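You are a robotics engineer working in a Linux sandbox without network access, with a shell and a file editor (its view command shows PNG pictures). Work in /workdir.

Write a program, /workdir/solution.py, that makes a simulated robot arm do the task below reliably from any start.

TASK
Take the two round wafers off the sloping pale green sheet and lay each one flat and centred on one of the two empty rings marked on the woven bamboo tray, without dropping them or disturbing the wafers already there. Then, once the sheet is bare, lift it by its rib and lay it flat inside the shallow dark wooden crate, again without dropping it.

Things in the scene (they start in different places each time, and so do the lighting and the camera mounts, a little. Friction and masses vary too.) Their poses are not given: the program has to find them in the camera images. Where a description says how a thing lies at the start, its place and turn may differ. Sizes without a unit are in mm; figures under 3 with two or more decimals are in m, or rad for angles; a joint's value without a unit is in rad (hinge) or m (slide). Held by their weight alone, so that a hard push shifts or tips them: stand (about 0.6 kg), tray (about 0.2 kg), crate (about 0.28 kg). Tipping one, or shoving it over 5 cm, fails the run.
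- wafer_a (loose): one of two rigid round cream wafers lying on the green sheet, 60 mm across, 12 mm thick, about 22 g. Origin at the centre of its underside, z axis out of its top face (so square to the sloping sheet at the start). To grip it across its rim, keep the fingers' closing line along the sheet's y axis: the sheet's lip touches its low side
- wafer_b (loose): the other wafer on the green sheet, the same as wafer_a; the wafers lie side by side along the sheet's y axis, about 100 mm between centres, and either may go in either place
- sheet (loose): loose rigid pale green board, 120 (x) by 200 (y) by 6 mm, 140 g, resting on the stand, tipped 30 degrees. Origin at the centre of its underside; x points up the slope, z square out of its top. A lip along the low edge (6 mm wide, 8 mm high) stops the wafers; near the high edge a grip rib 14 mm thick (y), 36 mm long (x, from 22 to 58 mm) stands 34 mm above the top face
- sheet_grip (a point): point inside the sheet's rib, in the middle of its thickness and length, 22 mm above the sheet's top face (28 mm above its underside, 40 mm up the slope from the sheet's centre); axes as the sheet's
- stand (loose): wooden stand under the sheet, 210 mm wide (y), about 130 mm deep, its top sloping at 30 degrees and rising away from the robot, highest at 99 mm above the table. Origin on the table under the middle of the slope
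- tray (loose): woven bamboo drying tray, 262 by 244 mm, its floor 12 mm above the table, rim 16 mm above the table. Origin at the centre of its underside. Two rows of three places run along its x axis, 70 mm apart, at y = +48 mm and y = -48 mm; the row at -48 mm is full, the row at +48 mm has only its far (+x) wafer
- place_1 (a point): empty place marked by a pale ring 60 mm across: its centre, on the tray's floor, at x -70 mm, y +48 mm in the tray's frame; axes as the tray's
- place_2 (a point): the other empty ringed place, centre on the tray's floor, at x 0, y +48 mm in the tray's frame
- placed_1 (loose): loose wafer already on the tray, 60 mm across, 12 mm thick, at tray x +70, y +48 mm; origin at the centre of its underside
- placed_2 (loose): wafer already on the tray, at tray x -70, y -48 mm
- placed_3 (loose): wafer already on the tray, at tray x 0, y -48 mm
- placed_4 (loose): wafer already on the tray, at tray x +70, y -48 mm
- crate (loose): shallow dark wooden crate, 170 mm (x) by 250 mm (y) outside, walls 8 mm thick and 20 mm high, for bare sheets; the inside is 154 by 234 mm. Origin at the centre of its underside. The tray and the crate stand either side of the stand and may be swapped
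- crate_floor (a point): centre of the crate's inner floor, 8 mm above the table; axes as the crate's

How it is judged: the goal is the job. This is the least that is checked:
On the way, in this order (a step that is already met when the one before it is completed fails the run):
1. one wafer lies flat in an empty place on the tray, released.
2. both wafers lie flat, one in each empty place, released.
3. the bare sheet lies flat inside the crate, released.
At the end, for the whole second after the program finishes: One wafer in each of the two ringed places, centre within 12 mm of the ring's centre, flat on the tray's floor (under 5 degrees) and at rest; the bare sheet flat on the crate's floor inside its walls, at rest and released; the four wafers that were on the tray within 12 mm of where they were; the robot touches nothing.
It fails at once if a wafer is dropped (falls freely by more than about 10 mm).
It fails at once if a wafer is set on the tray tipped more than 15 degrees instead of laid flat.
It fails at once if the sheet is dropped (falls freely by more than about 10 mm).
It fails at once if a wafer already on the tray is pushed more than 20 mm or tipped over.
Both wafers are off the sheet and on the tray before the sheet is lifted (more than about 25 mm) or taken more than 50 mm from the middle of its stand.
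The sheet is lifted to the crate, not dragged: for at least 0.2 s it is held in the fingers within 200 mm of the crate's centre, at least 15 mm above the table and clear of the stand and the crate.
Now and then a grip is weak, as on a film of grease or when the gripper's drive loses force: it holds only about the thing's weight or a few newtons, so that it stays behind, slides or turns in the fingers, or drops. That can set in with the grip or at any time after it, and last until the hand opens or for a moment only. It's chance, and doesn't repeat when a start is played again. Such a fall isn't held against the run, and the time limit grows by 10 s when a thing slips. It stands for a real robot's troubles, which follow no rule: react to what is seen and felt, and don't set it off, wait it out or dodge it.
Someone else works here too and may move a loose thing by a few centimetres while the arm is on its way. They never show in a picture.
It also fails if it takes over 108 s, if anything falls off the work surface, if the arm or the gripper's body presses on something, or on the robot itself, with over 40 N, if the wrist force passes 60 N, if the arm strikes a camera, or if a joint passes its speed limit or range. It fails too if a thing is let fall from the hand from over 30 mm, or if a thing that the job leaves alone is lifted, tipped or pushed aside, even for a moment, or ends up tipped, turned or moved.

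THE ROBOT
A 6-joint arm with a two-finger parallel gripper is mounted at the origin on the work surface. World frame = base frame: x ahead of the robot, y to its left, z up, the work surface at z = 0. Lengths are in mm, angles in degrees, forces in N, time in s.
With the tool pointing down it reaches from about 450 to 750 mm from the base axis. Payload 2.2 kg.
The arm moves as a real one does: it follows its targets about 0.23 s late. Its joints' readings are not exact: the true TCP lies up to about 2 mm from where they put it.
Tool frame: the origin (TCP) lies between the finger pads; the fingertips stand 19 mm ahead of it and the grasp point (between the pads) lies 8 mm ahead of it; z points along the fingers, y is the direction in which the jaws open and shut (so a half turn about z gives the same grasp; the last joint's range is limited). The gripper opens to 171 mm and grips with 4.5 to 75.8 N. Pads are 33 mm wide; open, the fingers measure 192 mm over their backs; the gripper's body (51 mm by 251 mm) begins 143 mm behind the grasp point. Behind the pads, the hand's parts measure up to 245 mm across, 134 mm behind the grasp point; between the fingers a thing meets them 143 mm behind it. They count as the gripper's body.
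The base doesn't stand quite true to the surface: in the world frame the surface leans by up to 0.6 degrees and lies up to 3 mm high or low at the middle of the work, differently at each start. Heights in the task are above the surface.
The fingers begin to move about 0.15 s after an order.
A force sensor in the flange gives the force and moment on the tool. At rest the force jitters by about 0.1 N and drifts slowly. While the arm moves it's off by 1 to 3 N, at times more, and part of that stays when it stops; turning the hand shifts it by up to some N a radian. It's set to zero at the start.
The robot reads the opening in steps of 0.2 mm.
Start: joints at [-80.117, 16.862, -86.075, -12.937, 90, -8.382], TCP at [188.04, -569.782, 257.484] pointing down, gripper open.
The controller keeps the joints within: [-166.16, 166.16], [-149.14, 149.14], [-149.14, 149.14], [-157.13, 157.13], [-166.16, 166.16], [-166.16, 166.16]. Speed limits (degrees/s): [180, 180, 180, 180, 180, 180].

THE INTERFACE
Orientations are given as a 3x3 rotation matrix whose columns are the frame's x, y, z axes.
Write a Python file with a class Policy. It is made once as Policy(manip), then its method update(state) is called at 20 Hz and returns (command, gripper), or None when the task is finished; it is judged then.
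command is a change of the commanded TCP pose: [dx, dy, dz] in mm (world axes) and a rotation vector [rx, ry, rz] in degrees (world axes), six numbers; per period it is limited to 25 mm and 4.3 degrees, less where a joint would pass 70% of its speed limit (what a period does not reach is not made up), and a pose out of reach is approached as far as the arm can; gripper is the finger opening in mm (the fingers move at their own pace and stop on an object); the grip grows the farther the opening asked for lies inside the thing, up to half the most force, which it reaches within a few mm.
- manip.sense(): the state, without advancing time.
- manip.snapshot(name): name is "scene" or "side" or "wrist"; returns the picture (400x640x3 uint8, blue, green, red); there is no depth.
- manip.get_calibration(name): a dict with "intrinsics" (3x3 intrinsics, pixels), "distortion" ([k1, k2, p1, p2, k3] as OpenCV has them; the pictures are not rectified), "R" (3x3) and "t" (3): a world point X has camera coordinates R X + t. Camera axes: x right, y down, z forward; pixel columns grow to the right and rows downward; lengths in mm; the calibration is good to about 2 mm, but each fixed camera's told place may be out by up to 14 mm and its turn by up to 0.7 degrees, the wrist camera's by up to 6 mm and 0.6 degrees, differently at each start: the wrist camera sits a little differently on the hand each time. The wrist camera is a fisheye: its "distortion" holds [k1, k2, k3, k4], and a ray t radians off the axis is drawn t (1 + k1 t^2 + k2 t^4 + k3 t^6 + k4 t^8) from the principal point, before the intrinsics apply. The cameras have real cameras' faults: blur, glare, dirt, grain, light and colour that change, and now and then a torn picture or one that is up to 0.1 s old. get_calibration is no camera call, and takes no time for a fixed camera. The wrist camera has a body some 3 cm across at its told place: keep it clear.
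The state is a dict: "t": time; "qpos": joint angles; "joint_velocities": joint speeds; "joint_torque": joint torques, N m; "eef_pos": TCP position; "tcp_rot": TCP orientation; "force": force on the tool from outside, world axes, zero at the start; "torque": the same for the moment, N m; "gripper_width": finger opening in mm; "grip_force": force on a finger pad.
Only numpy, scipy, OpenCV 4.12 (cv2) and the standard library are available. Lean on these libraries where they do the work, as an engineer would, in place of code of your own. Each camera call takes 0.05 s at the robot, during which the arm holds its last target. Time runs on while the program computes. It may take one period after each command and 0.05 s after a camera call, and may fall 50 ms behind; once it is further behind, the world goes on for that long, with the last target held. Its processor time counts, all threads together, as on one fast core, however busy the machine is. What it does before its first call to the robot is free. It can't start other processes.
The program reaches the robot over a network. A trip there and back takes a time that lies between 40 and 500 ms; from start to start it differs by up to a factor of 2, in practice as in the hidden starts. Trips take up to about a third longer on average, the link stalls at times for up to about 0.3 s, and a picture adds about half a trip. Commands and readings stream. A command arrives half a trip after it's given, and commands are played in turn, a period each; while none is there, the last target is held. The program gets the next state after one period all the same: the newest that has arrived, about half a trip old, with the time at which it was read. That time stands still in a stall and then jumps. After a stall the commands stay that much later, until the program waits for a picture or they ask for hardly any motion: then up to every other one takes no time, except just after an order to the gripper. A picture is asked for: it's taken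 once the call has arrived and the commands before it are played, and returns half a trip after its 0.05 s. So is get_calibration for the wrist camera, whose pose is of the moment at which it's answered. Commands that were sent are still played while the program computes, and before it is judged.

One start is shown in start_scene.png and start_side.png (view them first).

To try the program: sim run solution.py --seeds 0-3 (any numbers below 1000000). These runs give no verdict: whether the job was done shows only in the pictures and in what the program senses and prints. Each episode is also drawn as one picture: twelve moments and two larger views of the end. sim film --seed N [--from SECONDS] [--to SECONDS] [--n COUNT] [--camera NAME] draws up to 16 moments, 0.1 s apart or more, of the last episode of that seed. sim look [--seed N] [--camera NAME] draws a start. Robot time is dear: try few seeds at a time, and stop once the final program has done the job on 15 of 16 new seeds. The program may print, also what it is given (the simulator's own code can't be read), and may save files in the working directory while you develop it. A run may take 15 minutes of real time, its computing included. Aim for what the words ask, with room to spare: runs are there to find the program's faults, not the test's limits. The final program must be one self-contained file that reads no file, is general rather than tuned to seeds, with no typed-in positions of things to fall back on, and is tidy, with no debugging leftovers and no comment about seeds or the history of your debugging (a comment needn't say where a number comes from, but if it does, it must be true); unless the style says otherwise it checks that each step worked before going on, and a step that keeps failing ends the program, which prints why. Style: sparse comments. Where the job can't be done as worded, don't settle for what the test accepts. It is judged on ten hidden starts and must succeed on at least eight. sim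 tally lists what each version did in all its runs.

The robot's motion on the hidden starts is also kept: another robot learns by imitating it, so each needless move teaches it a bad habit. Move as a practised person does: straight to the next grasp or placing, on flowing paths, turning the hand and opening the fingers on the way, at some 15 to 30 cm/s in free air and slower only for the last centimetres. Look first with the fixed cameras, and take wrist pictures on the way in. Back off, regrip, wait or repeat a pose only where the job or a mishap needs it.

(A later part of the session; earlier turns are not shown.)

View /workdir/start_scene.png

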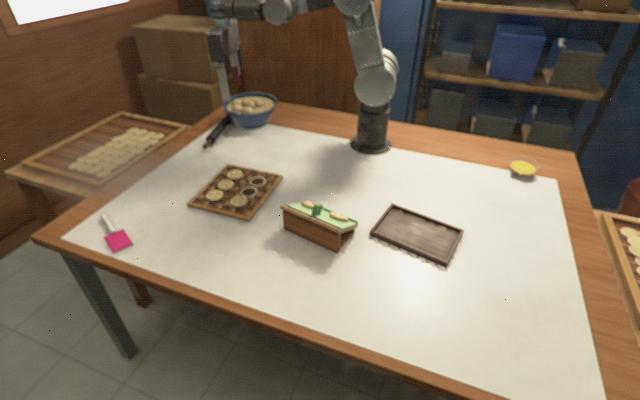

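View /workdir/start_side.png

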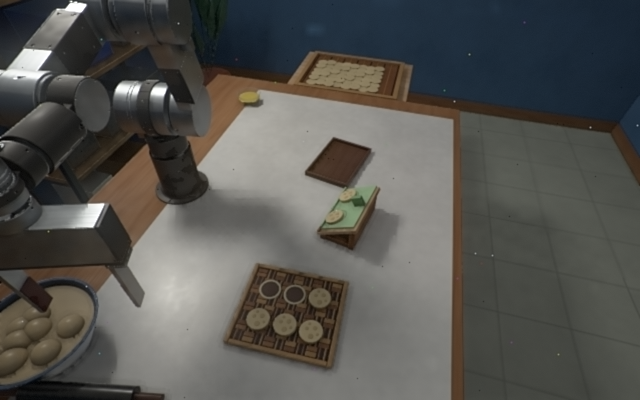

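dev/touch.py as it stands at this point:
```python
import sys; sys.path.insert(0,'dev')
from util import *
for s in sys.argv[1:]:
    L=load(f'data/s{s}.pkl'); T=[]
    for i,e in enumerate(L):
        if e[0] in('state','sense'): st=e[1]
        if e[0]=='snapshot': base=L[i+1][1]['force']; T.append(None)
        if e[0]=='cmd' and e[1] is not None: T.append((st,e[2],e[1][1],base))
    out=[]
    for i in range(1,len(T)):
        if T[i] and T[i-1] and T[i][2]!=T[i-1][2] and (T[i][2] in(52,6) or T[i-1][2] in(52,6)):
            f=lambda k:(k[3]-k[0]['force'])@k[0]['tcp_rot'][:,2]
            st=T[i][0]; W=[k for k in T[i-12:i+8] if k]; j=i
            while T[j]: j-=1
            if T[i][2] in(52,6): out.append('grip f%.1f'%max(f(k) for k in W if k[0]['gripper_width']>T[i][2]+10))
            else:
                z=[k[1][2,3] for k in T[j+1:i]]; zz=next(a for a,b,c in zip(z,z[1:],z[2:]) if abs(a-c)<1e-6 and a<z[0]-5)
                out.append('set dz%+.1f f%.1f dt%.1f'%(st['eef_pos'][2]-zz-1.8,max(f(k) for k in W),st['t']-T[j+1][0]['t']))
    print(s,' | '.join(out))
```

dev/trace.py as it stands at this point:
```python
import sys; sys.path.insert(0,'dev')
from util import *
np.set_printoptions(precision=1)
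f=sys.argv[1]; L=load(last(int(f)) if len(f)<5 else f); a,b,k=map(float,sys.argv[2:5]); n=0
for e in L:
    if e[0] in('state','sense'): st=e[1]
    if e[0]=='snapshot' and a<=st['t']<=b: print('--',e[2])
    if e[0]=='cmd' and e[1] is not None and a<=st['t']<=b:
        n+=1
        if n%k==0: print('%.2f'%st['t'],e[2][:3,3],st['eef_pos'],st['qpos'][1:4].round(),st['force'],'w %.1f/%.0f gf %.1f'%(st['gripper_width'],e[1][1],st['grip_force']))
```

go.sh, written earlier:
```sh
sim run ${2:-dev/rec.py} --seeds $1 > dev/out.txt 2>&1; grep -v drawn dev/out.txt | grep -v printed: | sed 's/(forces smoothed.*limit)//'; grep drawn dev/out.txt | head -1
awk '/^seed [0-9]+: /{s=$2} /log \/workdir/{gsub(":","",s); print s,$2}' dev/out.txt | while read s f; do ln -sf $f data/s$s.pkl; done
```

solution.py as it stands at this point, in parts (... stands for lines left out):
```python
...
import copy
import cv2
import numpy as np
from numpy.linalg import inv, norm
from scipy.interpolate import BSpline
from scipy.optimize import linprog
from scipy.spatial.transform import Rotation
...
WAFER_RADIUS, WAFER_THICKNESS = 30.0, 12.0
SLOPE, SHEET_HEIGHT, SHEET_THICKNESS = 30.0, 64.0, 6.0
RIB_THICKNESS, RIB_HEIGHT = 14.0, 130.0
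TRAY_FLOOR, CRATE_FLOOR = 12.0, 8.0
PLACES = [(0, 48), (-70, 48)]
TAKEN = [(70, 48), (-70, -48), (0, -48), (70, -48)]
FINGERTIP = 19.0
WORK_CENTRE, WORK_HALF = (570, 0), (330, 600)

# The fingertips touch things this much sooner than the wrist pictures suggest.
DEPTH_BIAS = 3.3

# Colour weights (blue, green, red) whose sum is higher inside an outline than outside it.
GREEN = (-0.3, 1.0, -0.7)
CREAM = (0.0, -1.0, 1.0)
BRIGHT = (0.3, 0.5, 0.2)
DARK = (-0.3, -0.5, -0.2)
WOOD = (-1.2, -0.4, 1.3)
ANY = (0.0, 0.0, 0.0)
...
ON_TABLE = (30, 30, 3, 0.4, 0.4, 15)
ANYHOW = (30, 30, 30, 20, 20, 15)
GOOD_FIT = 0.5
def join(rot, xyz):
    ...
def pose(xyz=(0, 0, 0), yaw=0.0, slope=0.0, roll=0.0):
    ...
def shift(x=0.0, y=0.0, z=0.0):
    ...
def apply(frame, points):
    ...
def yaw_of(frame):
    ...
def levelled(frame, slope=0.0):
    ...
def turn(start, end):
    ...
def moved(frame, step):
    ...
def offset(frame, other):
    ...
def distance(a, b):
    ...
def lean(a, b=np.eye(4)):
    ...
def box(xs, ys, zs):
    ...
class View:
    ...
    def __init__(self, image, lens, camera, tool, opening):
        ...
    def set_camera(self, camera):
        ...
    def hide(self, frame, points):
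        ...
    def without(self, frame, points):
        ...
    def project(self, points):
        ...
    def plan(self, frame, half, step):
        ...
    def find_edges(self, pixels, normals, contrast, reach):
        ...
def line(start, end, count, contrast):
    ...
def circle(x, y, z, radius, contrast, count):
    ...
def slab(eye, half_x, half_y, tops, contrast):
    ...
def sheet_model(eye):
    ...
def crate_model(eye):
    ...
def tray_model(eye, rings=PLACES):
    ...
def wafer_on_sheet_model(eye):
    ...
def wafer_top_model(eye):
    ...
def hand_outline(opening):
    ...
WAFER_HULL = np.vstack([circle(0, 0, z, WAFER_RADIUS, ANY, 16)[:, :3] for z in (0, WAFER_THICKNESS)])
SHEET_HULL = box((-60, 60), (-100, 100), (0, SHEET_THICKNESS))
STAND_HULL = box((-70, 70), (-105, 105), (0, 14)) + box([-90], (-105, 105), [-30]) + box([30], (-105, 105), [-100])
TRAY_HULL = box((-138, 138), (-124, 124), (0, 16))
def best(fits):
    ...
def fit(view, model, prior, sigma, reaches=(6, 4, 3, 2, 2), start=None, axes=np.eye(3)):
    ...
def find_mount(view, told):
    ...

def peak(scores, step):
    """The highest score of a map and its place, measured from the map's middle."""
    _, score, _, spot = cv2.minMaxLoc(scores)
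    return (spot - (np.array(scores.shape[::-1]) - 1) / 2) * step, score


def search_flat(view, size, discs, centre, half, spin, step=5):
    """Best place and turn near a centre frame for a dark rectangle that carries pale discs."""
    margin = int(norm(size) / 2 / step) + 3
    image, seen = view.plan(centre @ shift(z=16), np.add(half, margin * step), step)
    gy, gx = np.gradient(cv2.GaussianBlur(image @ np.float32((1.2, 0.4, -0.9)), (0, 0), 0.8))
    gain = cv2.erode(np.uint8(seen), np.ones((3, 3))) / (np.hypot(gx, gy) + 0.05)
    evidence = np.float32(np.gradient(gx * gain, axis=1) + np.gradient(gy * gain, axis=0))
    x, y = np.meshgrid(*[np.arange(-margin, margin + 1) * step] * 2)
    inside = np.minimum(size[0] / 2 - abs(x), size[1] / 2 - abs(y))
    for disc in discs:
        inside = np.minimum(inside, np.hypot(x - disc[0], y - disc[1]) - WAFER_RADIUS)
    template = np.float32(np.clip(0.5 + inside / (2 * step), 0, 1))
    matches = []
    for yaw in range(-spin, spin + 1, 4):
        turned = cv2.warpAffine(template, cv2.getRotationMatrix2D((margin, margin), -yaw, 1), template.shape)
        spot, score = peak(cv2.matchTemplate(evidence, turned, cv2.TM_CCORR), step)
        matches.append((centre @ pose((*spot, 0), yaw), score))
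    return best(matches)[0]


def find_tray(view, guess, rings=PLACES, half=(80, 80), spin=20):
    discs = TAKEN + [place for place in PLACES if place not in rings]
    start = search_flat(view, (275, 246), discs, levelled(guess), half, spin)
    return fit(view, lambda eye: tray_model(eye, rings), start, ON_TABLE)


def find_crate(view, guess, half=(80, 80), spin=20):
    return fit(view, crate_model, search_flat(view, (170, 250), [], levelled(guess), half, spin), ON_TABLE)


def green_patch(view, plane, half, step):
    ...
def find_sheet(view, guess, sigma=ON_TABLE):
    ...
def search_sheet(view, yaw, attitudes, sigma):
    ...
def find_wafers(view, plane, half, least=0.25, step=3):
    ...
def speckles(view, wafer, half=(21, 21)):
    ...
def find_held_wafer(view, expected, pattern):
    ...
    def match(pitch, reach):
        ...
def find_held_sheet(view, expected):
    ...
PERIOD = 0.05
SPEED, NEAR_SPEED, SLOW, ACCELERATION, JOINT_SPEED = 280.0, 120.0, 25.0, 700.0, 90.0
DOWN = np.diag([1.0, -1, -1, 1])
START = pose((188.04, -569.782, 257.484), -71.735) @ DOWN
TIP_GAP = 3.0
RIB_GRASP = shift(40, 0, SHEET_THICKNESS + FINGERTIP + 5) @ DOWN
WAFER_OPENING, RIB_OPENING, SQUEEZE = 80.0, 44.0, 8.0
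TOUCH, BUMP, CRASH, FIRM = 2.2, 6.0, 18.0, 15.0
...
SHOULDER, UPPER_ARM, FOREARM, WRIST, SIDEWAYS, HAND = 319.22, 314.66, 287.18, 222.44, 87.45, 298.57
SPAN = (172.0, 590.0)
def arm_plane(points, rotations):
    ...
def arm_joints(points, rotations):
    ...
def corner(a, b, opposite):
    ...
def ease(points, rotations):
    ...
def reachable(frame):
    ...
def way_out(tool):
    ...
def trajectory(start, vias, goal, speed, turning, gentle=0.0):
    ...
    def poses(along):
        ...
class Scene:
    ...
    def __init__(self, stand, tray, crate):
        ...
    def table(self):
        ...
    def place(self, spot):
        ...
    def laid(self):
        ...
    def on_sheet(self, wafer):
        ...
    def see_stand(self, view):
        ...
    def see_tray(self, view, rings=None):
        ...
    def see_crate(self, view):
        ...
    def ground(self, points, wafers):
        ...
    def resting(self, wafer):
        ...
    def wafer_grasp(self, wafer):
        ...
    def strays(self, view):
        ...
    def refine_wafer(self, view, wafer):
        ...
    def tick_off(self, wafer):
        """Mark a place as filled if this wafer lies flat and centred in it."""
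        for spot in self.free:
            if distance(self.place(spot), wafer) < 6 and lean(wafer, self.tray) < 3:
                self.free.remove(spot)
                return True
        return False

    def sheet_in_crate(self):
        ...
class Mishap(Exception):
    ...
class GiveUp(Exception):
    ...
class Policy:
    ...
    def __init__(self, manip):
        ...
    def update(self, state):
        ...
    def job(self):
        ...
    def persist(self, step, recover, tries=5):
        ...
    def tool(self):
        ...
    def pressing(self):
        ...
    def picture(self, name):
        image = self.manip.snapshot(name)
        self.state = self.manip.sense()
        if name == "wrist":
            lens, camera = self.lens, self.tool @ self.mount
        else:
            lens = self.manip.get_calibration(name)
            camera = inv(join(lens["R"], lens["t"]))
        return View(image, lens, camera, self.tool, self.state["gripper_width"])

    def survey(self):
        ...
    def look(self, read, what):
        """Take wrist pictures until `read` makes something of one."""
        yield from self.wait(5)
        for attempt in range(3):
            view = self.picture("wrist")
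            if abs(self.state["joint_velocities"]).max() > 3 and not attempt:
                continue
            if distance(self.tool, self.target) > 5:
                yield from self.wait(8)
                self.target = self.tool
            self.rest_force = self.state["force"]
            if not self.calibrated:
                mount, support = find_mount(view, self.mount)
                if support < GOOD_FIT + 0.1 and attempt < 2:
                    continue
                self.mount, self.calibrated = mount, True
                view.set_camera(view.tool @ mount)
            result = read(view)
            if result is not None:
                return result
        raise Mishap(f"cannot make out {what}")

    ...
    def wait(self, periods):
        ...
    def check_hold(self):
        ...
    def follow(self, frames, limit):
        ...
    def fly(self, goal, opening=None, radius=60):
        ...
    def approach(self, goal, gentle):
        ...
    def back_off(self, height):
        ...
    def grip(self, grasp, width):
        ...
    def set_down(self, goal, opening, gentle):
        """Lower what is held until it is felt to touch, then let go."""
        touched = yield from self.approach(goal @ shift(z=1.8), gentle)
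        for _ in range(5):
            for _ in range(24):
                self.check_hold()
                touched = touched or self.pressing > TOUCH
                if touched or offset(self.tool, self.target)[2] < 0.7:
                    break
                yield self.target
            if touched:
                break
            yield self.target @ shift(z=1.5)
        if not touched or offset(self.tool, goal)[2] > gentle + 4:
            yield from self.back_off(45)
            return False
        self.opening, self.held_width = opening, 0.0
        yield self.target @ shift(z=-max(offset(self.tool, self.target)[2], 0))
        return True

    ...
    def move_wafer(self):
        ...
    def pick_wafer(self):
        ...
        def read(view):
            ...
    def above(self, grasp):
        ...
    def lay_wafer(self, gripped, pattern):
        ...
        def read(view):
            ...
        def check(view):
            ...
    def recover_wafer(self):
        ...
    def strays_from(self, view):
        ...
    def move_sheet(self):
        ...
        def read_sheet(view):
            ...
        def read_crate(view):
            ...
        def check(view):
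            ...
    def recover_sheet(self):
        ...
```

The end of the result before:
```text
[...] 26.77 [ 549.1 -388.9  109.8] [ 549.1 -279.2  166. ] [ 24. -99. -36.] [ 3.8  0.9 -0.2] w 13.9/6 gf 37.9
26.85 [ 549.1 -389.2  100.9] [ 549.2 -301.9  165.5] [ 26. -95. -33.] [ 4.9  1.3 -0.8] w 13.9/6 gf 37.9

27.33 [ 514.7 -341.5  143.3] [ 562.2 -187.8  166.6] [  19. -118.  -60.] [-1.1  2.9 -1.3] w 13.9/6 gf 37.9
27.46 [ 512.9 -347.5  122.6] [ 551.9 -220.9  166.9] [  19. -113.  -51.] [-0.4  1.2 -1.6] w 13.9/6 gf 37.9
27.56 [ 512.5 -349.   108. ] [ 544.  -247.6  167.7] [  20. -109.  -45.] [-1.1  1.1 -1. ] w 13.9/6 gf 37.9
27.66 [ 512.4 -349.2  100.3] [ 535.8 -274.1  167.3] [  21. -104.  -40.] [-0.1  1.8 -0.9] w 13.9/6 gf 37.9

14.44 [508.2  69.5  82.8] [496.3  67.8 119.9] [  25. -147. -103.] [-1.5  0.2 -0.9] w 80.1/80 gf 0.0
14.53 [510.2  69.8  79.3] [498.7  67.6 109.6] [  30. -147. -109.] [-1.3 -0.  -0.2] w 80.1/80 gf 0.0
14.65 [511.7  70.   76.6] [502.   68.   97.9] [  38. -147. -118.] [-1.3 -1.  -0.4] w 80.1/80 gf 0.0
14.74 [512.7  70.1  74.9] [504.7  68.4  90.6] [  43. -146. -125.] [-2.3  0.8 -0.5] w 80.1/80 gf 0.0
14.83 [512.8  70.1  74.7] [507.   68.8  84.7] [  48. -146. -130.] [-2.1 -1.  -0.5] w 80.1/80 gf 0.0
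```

```bash
cd /workdir; python3 - <<'E'
s=open('solution.py').read()
def R(a,b):
    global s
    assert s.count(a)==1,a
    s=s.replace(a,b)
R("DEPTH_BIAS = 3.3","DEPTH_BIAS = 3.8")
R("def search_flat(view, size, discs, centre, half, spin, step=5):","def search_flat(view, size, discs, contrast, centre, half, spin, step=5):")
R("image @ np.float32((1.2, 0.4, -0.9)), (0, 0), 0.8))","image @ -np.float32(contrast), (0, 0), 0.8))")
R("(np.hypot(gx, gy) + 0.05)","(np.hypot(gx, gy) + 0.08)")
R("search_flat(view, (275, 246), discs, levelled","search_flat(view, (275, 246), discs, (-1.2, -0.4, 1.0), levelled")
R("    return fit(view, crate_model, search_flat(view, (170, 250), [], levelled(guess), half, spin), ON_TABLE)",
  "    start = search_flat(view, (170, 250), [], WOOD, levelled(guess), half, spin)\n    return fit(view, crate_model, start, ON_TABLE, (14, 8, 4, 3, 2, 2))")
R('''        if name == "wrist":
            lens, camera = self.lens, self.tool @ self.mount
''','''        tool = self.tool
        if name == "wrist":
            # The picture is a little older than the state, and the arm is still closing in on its target.
            lag = np.r_[(tool - self.target)[:3, 3], turn(self.target, tool)]
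            tool = moved(tool, 0.45 * lag * (norm(lag) < 8))
            lens, camera = self.lens, tool @ self.mount
''')
R("View(image, lens, camera, self.tool,","View(image, lens, camera, tool,")
R('''            if abs(self.state["joint_velocities"]).max() > 3 and not attempt:
                continue
            if distance(self.tool, self.target) > 5:
''','''            if distance(self.tool, self.target) > 5:
                if not attempt:
                    continue
''')
R("shift(z=1.8), gentle","shift(z=1.3), gentle")
R('''        self.opening, self.held_width = opening, 0.0
        yield self.target @ shift(z=-max(offset(self.tool, self.target)[2], 0))
''','''        yield self.target @ shift(z=-max(offset(self.tool, self.target)[2], 0) - 0.6)
        yield from self.wait(2)
        self.opening, self.held_width = opening, 0.0
''')
R("wafer) < 6 and lean","wafer) < 7 and lean")
open('solution.py','w').write(s)
E
for s in 3 6 7 8 9; do python3 dev/replay.py data/s$s.pkl | grep -E "crate|>>"; done
cat > dev/inject.py <<'E'
# test harness: PLAN = [(grasp number, mm travelled since the grip, opening beyond the thing, periods)]
import numpy as np
exec(open('/workdir/dev/rec.py').read())
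Base=Policy
class Policy(Base):
    n=0; was=0; left=0; done=set()
    def update(s,st):
        r=Base.update(s,st)
        if r is None: return r
        w=s.p.held_width
        if w and not s.was: s.n+=1; s.p0=s.p.target[:3,3].copy()
        s.was=w
        for k,(n,d,extra,ticks) in enumerate(PLAN):
            if w and n==s.n and k not in s.done and np.linalg.norm(s.p.target[:3,3]-s.p0)>=d:
                s.done=s.done|{k}; s.left=ticks; s.o=st['gripper_width']+extra; print('inject',round(st['t'],1),PLAN[k])
        if s.left>0 and w: s.left-=1; return r[0],s.o
        s.left=0
        return r
E
mk(){ (echo "PLAN=$2"; cat dev/inject.py) > dev/inj_$1.py; }
mk a "[(1,5,3,6),(3,170,3,6),(5,60,-0.05,400)]"; mk b "[(1,260,3,6),(3,70,3,6),(5,200,4,6)]"
bash dev/go.sh 10 dev/inj_a.py;  bash dev/go.sh 11 dev/inj_b.py
```

```text
    find_crate       [506.08 337.2   -1.29] yaw 1.4 lean 0.0 s 0.79 29ms
  >> 13.4 s: the fingers got no hold
    find_crate       [480.51 385.05   0.11] yaw 0.2 lean 0.2 s 1.00 53ms
    find_crate       [480.45 387.02  -0.58] yaw 0.1 lean 0.2 s 1.00 54ms
    in crate         [2.8  0.07 9.46] yaw 0.1 lean 0.6 s -1.00 0ms
  >> done: both wafers are in their rings and the sheet is in the crate
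    find_crate       [ 469.57 -283.06   -2.58] yaw 9.9 lean 0.2 s 1.00 29ms
  >> 4.1 s: the fingers got no hold
  >> 21.9 s: the fingers got no hold
  >> (log ran out)
    find_crate       [475.62 396.99  -1.44] yaw -5.7 lean 0.2 s 1.00 29ms
  >> 3.9 s: the fingers got no hold
  >> (log ran out)
    find_crate       [ 528.89 -386.7    -1.83] yaw -7.2 lean 0.3 s 1.00 30ms
  >> 4.0 s: the fingers got no hold
  >> (log ran out)
    find_crate       [ 492.52 -344.89   -3.11] yaw -12.0 lean 0.3 s 1.00 29ms
    find_crate       [ 480.23 -364.86    2.17] yaw -12.8 lean 0.0 s 1.00 53ms
    find_crate       [ 479.66 -363.91    2.38] yaw -12.7 lean 0.0 s 1.00 52ms
    in crate         [ 2.74 -3.25  8.92] yaw -0.6 lean 0.6 s -1.00 0ms
  >> done: both wafers are in their rings and the sheet is in the crate
seed 10: ran (42.63 s, 0.55 s of it while the program computed)
  peaks : {'wrist_N': 10.1, 'joint_speed': 0.46}
    log /workdir/data/run_1799221391.31_cecf.pkl
    inject 6.2 (1, 5, 3, 6)
    7.0 s: it slipped out of the fingers
    inject 21.3 (3, 170, 3, 6)
    22.0 s: it slipped out of the fingers
    inject 36.0 (5, 60, -0.05, 400)
    done: both wafers are in their rings and the sheet is in the crate
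1 run
seed 10 drawn, picture: /workdir/pics/film_16_10.png
seed 11: ran (49.19 s, 0.54 s of it while the program computed)
  peaks : {'wrist_N': 8.86, 'joint_speed': 0.5}
    log /workdir/data/run_1799221431.85_cc9a.pkl
    inject 6.9 (1, 260, 3, 6)
    7.7 s: it slipped out of the fingers
    inject 22.4 (3, 70, 3, 6)
    22.5 s: it slipped out of the fingers
    inject 37.1 (5, 200, 4, 6)
    38.4 s: it slipped out of the fingers
    done: both wafers are in their rings and the sheet is in the crate
1 run
seed 11 drawn, picture: /workdir/pics/film_17_11.png
```

View /workdir/pics/film_17_11.png

```bash
cd /workdir; python3 dev/replay.py data/s10.pkl; cp dev/a.png dev/b.png; echo; python3 dev/replay.py data/s11.pkl; python3 dev/touch.py 10 11;  python3 dev/trace.py data/s10.pkl 35.8 41 6
```

View /workdir/dev/a.png

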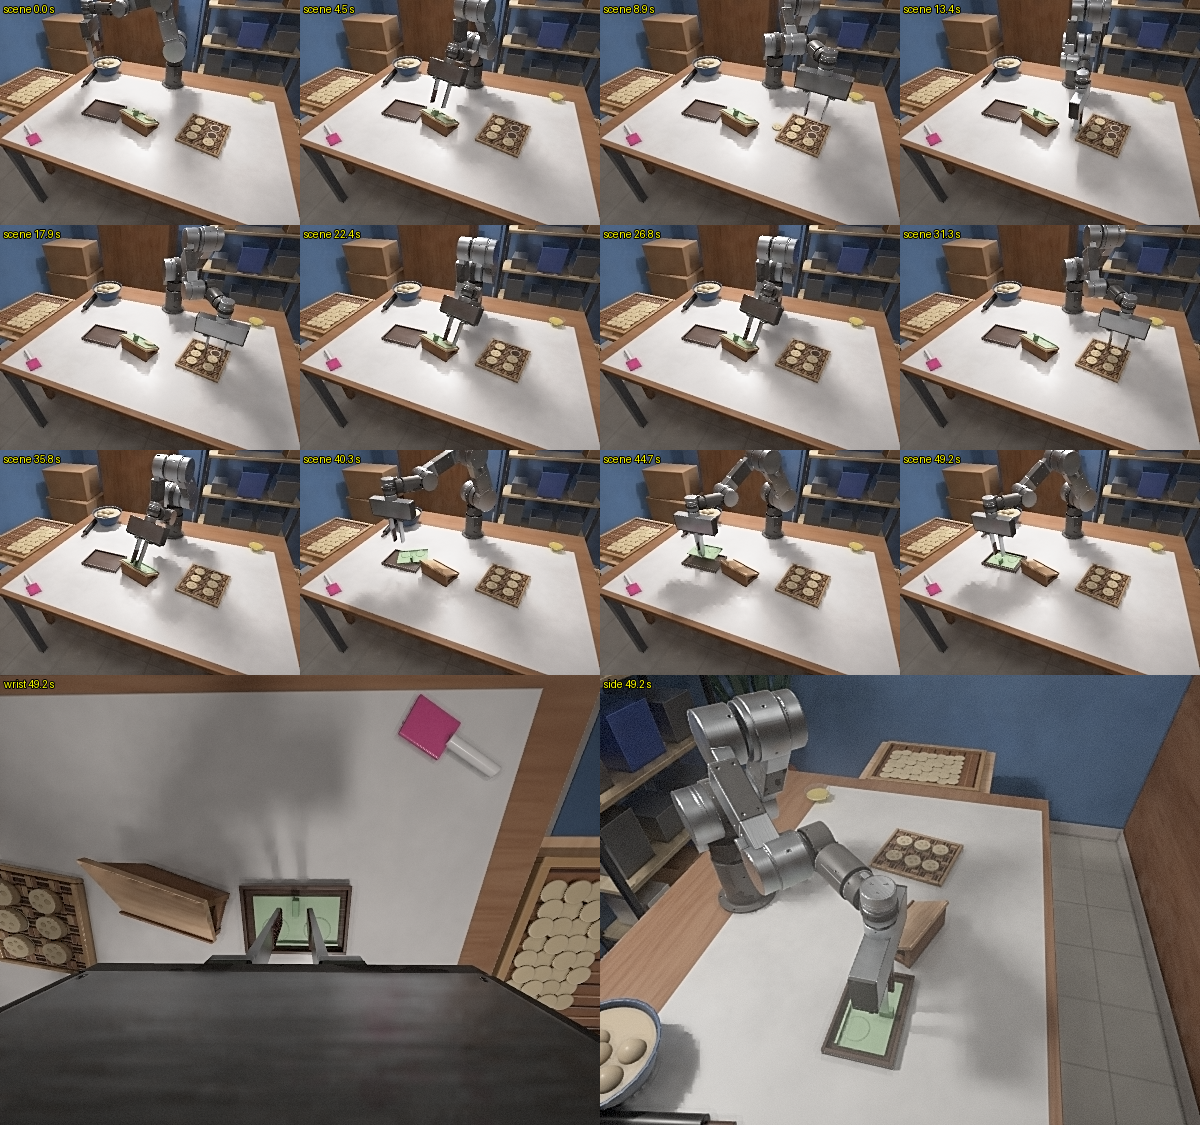

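```text
side 0.3 qd 0.1
    find_sheet       [683.52  44.94  64.47] yaw -6.4 lean 30.0 s 0.80 13ms
    find_tray        [ 500.77 -307.02    2.5 ] yaw 9.6 lean 0.3 s 0.76 41ms
    find_crate       [451.86 340.18   2.27] yaw -4.6 lean 0.4 s 0.92 29ms
wrist 4.2 qd 1.5
    mount [ 2.07  3.92 -5.8 ] 0.89
    find_sheet       [688.73  18.94  67.24] yaw -7.5 lean 30.0 s 1.00 11ms
    wafer            [-25.39 -57.34   6.  ] yaw 0.0 lean 0.0 s 0.81 0ms
  >> 7.0 s: it slipped out of the fingers
wrist 8.1 qd 0.3
    find_sheet       [688.98  18.69  66.26] yaw -7.3 lean 30.0 s 0.99 11ms
    find_tray        [ 504.29 -329.31    1.21] yaw 9.4 lean 0.1 s 0.90 61ms
    wafer            [-23.46 -59.47   6.  ] yaw -0.0 lean 0.0 s 0.67 0ms
    wafer            [-23.43  47.2    6.  ] yaw -0.0 lean 0.0 s 0.81 0ms
wrist 9.9 qd 0.9
    find_sheet       [688.65  19.    67.64] yaw -7.6 lean 30.0 s 1.00 11ms
    wafer            [-23.18 -57.88   5.99] yaw 0.0 lean 0.0 s 0.65 0ms
wrist 13.9 qd 3.3
    find_held_wafer  [ 496.84 -280.98   61.89] yaw 9.4 lean 0.1 s -1.00 53ms
    find_tray        [ 506.27 -329.65    2.04] yaw 9.5 lean 0.4 s 0.90 61ms
wrist 15.8 qd 0.5
    find_tray        [ 504.94 -328.3     1.91] yaw 9.5 lean 0.4 s 0.87 60ms
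    wafer            [-0.65 46.49 12.01] yaw 0.0 lean 0.0 s 0.81 0ms
wrist 18.7 qd 0.7
    find_sheet       [687.67  19.94  67.7 ] yaw -7.5 lean 30.0 s 1.00 11ms
    wafer            [-23.47  48.36   5.99] yaw 0.0 lean 0.0 s 0.69 0ms
  >> 22.0 s: it slipped out of the fingers
wrist 23.0 qd 0.3
    find_sheet       [689.39  17.94  65.86] yaw -7.5 lean 29.9 s 1.00 11ms
    find_tray        [ 504.5  -330.27    2.4 ] yaw 9.5 lean 0.3 s 0.92 60ms
    wafer            [103.69 250.98  -0.61] yaw -0.0 lean 0.3 s 0.79 0ms
wrist 24.8 qd 1.2
    find_tray        [ 503.71 -331.66    2.5 ] yaw 9.5 lean 0.2 s 0.81 61ms
    wafer            [106.03 253.05   0.51] yaw 0.0 lean 0.2 s 0.90 0ms
wrist 29.1 qd 2.7
    find_held_wafer  [ 427.69 -295.99   63.14] yaw 9.6 lean 0.4 s -1.00 2ms
    find_tray        [ 506.04 -330.66    0.95] yaw 9.6 lean 0.2 s 0.90 61ms
wrist 31.0 qd 0.3
    find_tray        [ 504.9  -328.73    2.25] yaw 9.7 lean 0.3 s 0.87 60ms
    wafer            [-69.64  45.71  12.02] yaw 0.0 lean 0.0 s 0.73 0ms
wrist 33.8 qd 2.8
    find_sheet       [688.19  20.41  65.97] yaw -7.6 lean 30.1 s 1.00 11ms
wrist 38.2 qd 1.6
    find_held_sheet  [432.29 341.37  71.72] yaw -4.7 lean 0.3 s 0.96 8ms
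    find_crate       [461.89 311.01   3.95] yaw -4.9 lean 0.1 s 1.00 54ms
wrist 40.5 qd 0.5
    find_crate       [457.45 311.03   3.65] yaw -5.0 lean 0.1 s 0.87 53ms
    in crate         [4.53 0.33 9.83] yaw 0.2 lean 0.5 s -1.00 0ms
  >> done: both wafers are in their rings and the sheet is in the crate

side 0.3 qd 0.1
    find_sheet       [556.59 -54.36  63.84] yaw -19.3 lean 30.1 s 0.77 14ms
    find_tray        [497.97 329.48  -1.13] yaw -10.4 lean 0.2 s 0.91 45ms
    find_crate       [ 520.48 -326.4    -0.55] yaw 0.9 lean 0.0 s 1.00 30ms
wrist 3.6 qd 2.8
    mount [ 3.63 -3.11 -5.01] 0.95
    find_sheet       [557.68 -61.07  63.26] yaw -20.2 lean 30.1 s 1.00 11ms
    wafer            [-23.38 -43.71   6.  ] yaw -0.0 lean 0.0 s 0.65 0ms
  >> 7.7 s: it slipped out of the fingers
wrist 8.7 qd 0.5
    find_sheet       [556.06 -63.45  67.28] yaw -20.0 lean 30.1 s 0.99 11ms
    find_tray        [500.34 323.35  -2.91] yaw -10.8 lean 0.1 s 0.95 61ms
    wafer            [-23.92  59.93   6.  ] yaw -0.0 lean 0.0 s 0.83 0ms
    wafer            [  32.28 -154.63    2.94] yaw -0.0 lean 0.1 s 0.67 0ms
wrist 11.3 qd 1.1
    find_tray        [504.7  324.29  -3.55] yaw -12.1 lean 0.0 s 0.60 61ms
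    wafer            [  32.06 -154.24    3.43] yaw -0.0 lean 0.0 s 0.94 0ms
wrist 15.6 qd 1.1
    find_held_wafer  [514.51 369.26  53.24] yaw -12.2 lean 0.0 s -1.00 2ms
    find_tray        [500.02 324.53  -2.31] yaw -10.7 lean 0.2 s 0.92 64ms
wrist 17.3 qd 0.4
    find_tray        [499.46 323.64  -1.86] yaw -10.9 lean 0.3 s 0.90 62ms
    wafer            [ 0.11 49.03 12.01] yaw -0.0 lean 0.0 s 0.94 0ms
wrist 20.0 qd 6.6
wrist 20.3 qd 0.9
    find_sheet       [556.4  -60.31  64.51] yaw -20.1 lean 30.1 s 0.99 11ms
    wafer            [-23.01  55.69   6.  ] yaw -0.0 lean 0.0 s 0.67 0ms
  >> 22.5 s: it slipped out of the fingers
wrist 23.6 qd 0.4
    find_sheet       [556.78 -60.19  65.28] yaw -20.1 lean 30.0 s 0.97 11ms
    find_tray        [499.67 320.3   -0.97] yaw -10.7 lean 0.2 s 0.88 62ms
    wafer            [-23.32  54.4    6.  ] yaw -0.0 lean 0.0 s 0.64 0ms
wrist 24.7 qd 0.9
    find_sheet       [557.17 -60.46  65.18] yaw -20.1 lean 30.0 s 0.97 11ms
    wafer            [-23.05  54.6    5.99] yaw -0.0 lean 0.0 s 0.65 0ms
wrist 29.2 qd 2.1
    find_held_wafer  [438.62 378.75  57.64] yaw -10.7 lean 0.1 s -1.00 2ms
    find_tray        [500.3  323.38  -2.36] yaw -10.7 lean 0.2 s 0.91 61ms
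wrist 31.1 qd 0.3
    find_tray        [499.89 323.26  -1.64] yaw -10.7 lean 0.3 s 0.90 61ms
    wafer            [-71.36  47.89  12.  ] yaw -0.0 lean 0.0 s 0.94 0ms
wrist 34.2 qd 0.8
    find_sheet       [556.76 -60.63  63.11] yaw -20.3 lean 30.2 s 1.00 11ms
wrist 38.4 qd 1.0
  >> 38.4 s: it slipped out of the fingers
wrist 40.0 qd 0.1
    find_sheet       [ 475.01 -290.73   19.93] yaw 22.6 lean 4.0 s 1.00 11ms
    find_sheet       [ 474.81 -290.78   19.21] yaw 22.5 lean 5.0 s 1.00 11ms
    find_sheet       [ 476.31 -290.33   26.97] yaw -156.9 lean 37.1 s 0.86 11ms
    find_sheet       [ 474.82 -290.79   19.25] yaw 22.5 lean 4.9 s 1.00 11ms
    find_sheet       [ 475.   -290.72   19.94] yaw 22.6 lean 4.1 s 1.00 11ms
    find_crate       [ 516.63 -330.24   -0.54] yaw 0.1 lean 0.0 s 1.00 54ms
    in crate         [-41.53  39.6   20.47] yaw 22.5 lean 4.0 s -1.00 0ms
wrist 41.6 qd 0.7
    find_sheet       [ 474.26 -290.47   18.53] yaw 22.9 lean 4.1 s 1.00 11ms
wrist 44.9 qd 0.3
    find_held_sheet  [ 496.57 -329.67   66.98] yaw -0.0 lean 0.3 s 0.94 8ms
    find_crate       [ 516.58 -329.77    0.5 ] yaw 0.0 lean 0.1 s 1.00 53ms
wrist 47.0 qd 0.5
    find_crate       [ 514.18 -328.78   -1.18] yaw 0.3 lean 0.1 s 1.00 54ms
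    in crate         [ 2.58 -1.38 10.06] yaw -0.0 lean 1.3 s -1.00 0ms
  >> done: both wafers are in their rings and the sheet is in the crate
10 grip f1.2 | set dz+51.6 f3.9 dt2.9 | grip f1.0 | set dz-0.3 f5.3 dt1.4 | grip f1.7 | set dz+87.0 f2.1 dt3.2 | grip f0.5 | set dz+0.9 f10.4 dt1.3 | grip f2.0 | set dz-0.2 f7.8 dt1.8
11 grip f1.4 | set dz+88.5 f0.9 dt4.0 | grip f1.2 | set dz+1.3 f9.3 dt1.2 | grip f1.6 | set dz+8.2 f3.6 dt2.2 | grip f1.0 | set dz-0.5 f5.4 dt1.4 | grip f0.9 | grip f0.9 | set dz-0.2 f5.1 dt1.6
36.08 [656.1  72.4 168.7] [703.3  18.4 121. ] [  48. -106.  -95.] [ 2.1 -1.5 -2.4] w 13.9/6 gf 37.9
36.38 [608.3 141.5 169. ] [677.   46.6 161.3] [  39. -112.  -90.] [ 2.4 -2.5 -1.6] w 13.9/6 gf 6.7
36.67 [560.5 210.6 169. ] [633.2 108.  168.9] [  30. -116.  -80.] [ 1.7 -2.4 -0.6] w 13.9/6 gf 5.8
36.98 [512.7 279.7 168.9] [582.5 180.2 168.6] [  22. -114.  -61.] [ 0.6 -1.2 -1.5] w 13.9/6 gf 5.8
37.27 [474.7 334.7 134.9] [536.  247.  168.6] [  19. -109.  -44.] [-0.5 -2.2 -1.9] w 13.9/6 gf 5.8
37.58 [472.1 338.5  99. ] [492.  313.2 159.7] [  20. -104.  -36.] [ 0.1 -0.8  0.7] w 13.9/6 gf 5.8
37.88 [472.1 338.5  98.3] [472.4 335.  110.4] [  26. -106.  -42.] [ 0.3 -0.6 -1.7] w 13.9/6 gf 5.8
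-- wrist
38.47 [486.4 324.   92.3] [472.3 338.5  98.8] [  28. -107.  -44.] [-0.2 -1.6 -1. ] w 13.9/6 gf 5.8
38.76 [501.8 308.6  65.9] [477.4 332.7  95.7] [  28. -106.  -45.] [ 0.1 -0.8 -1.7] w 13.9/6 gf 5.8
39.03 [502.7 307.6  44.5] [495.6 315.2  81.6] [  31. -106.  -47.] [ 0.3 -1.5 -0.9] w 13.9/6 gf 5.8
39.36 [502.7 307.6  39.8] [501.6 308.2  51.6] [  35. -106.  -51.] [ 0.9 -1.2 -1.9] w 13.9/6 gf 5.8
39.66 [502.7 307.6  39.8] [502.7 307.9  41.9] [  37. -106.  -53.] [-0.6 -1.8 -1.6] w 13.9/6 gf 5.8
39.97 [502.7 307.6  42. ] [503.8 308.2  41.4] [  37. -106.  -54.] [-1.4 -2.   5.6] w 14.1/44 gf 6.5
-- wrist
40.53 [502.7 307.6  43.8] [502.2 307.5  41.3] [  37. -106.  -53.] [ 0.5 -2.1 -0.3] w 40.5/44 gf 0.0
40.83 [502.7 307.6  83.4] [502.  307.4  41.8] [  37. -107.  -53.] [ 0.2 -1.2  0.1] w 44.0/44 gf 0.0
```

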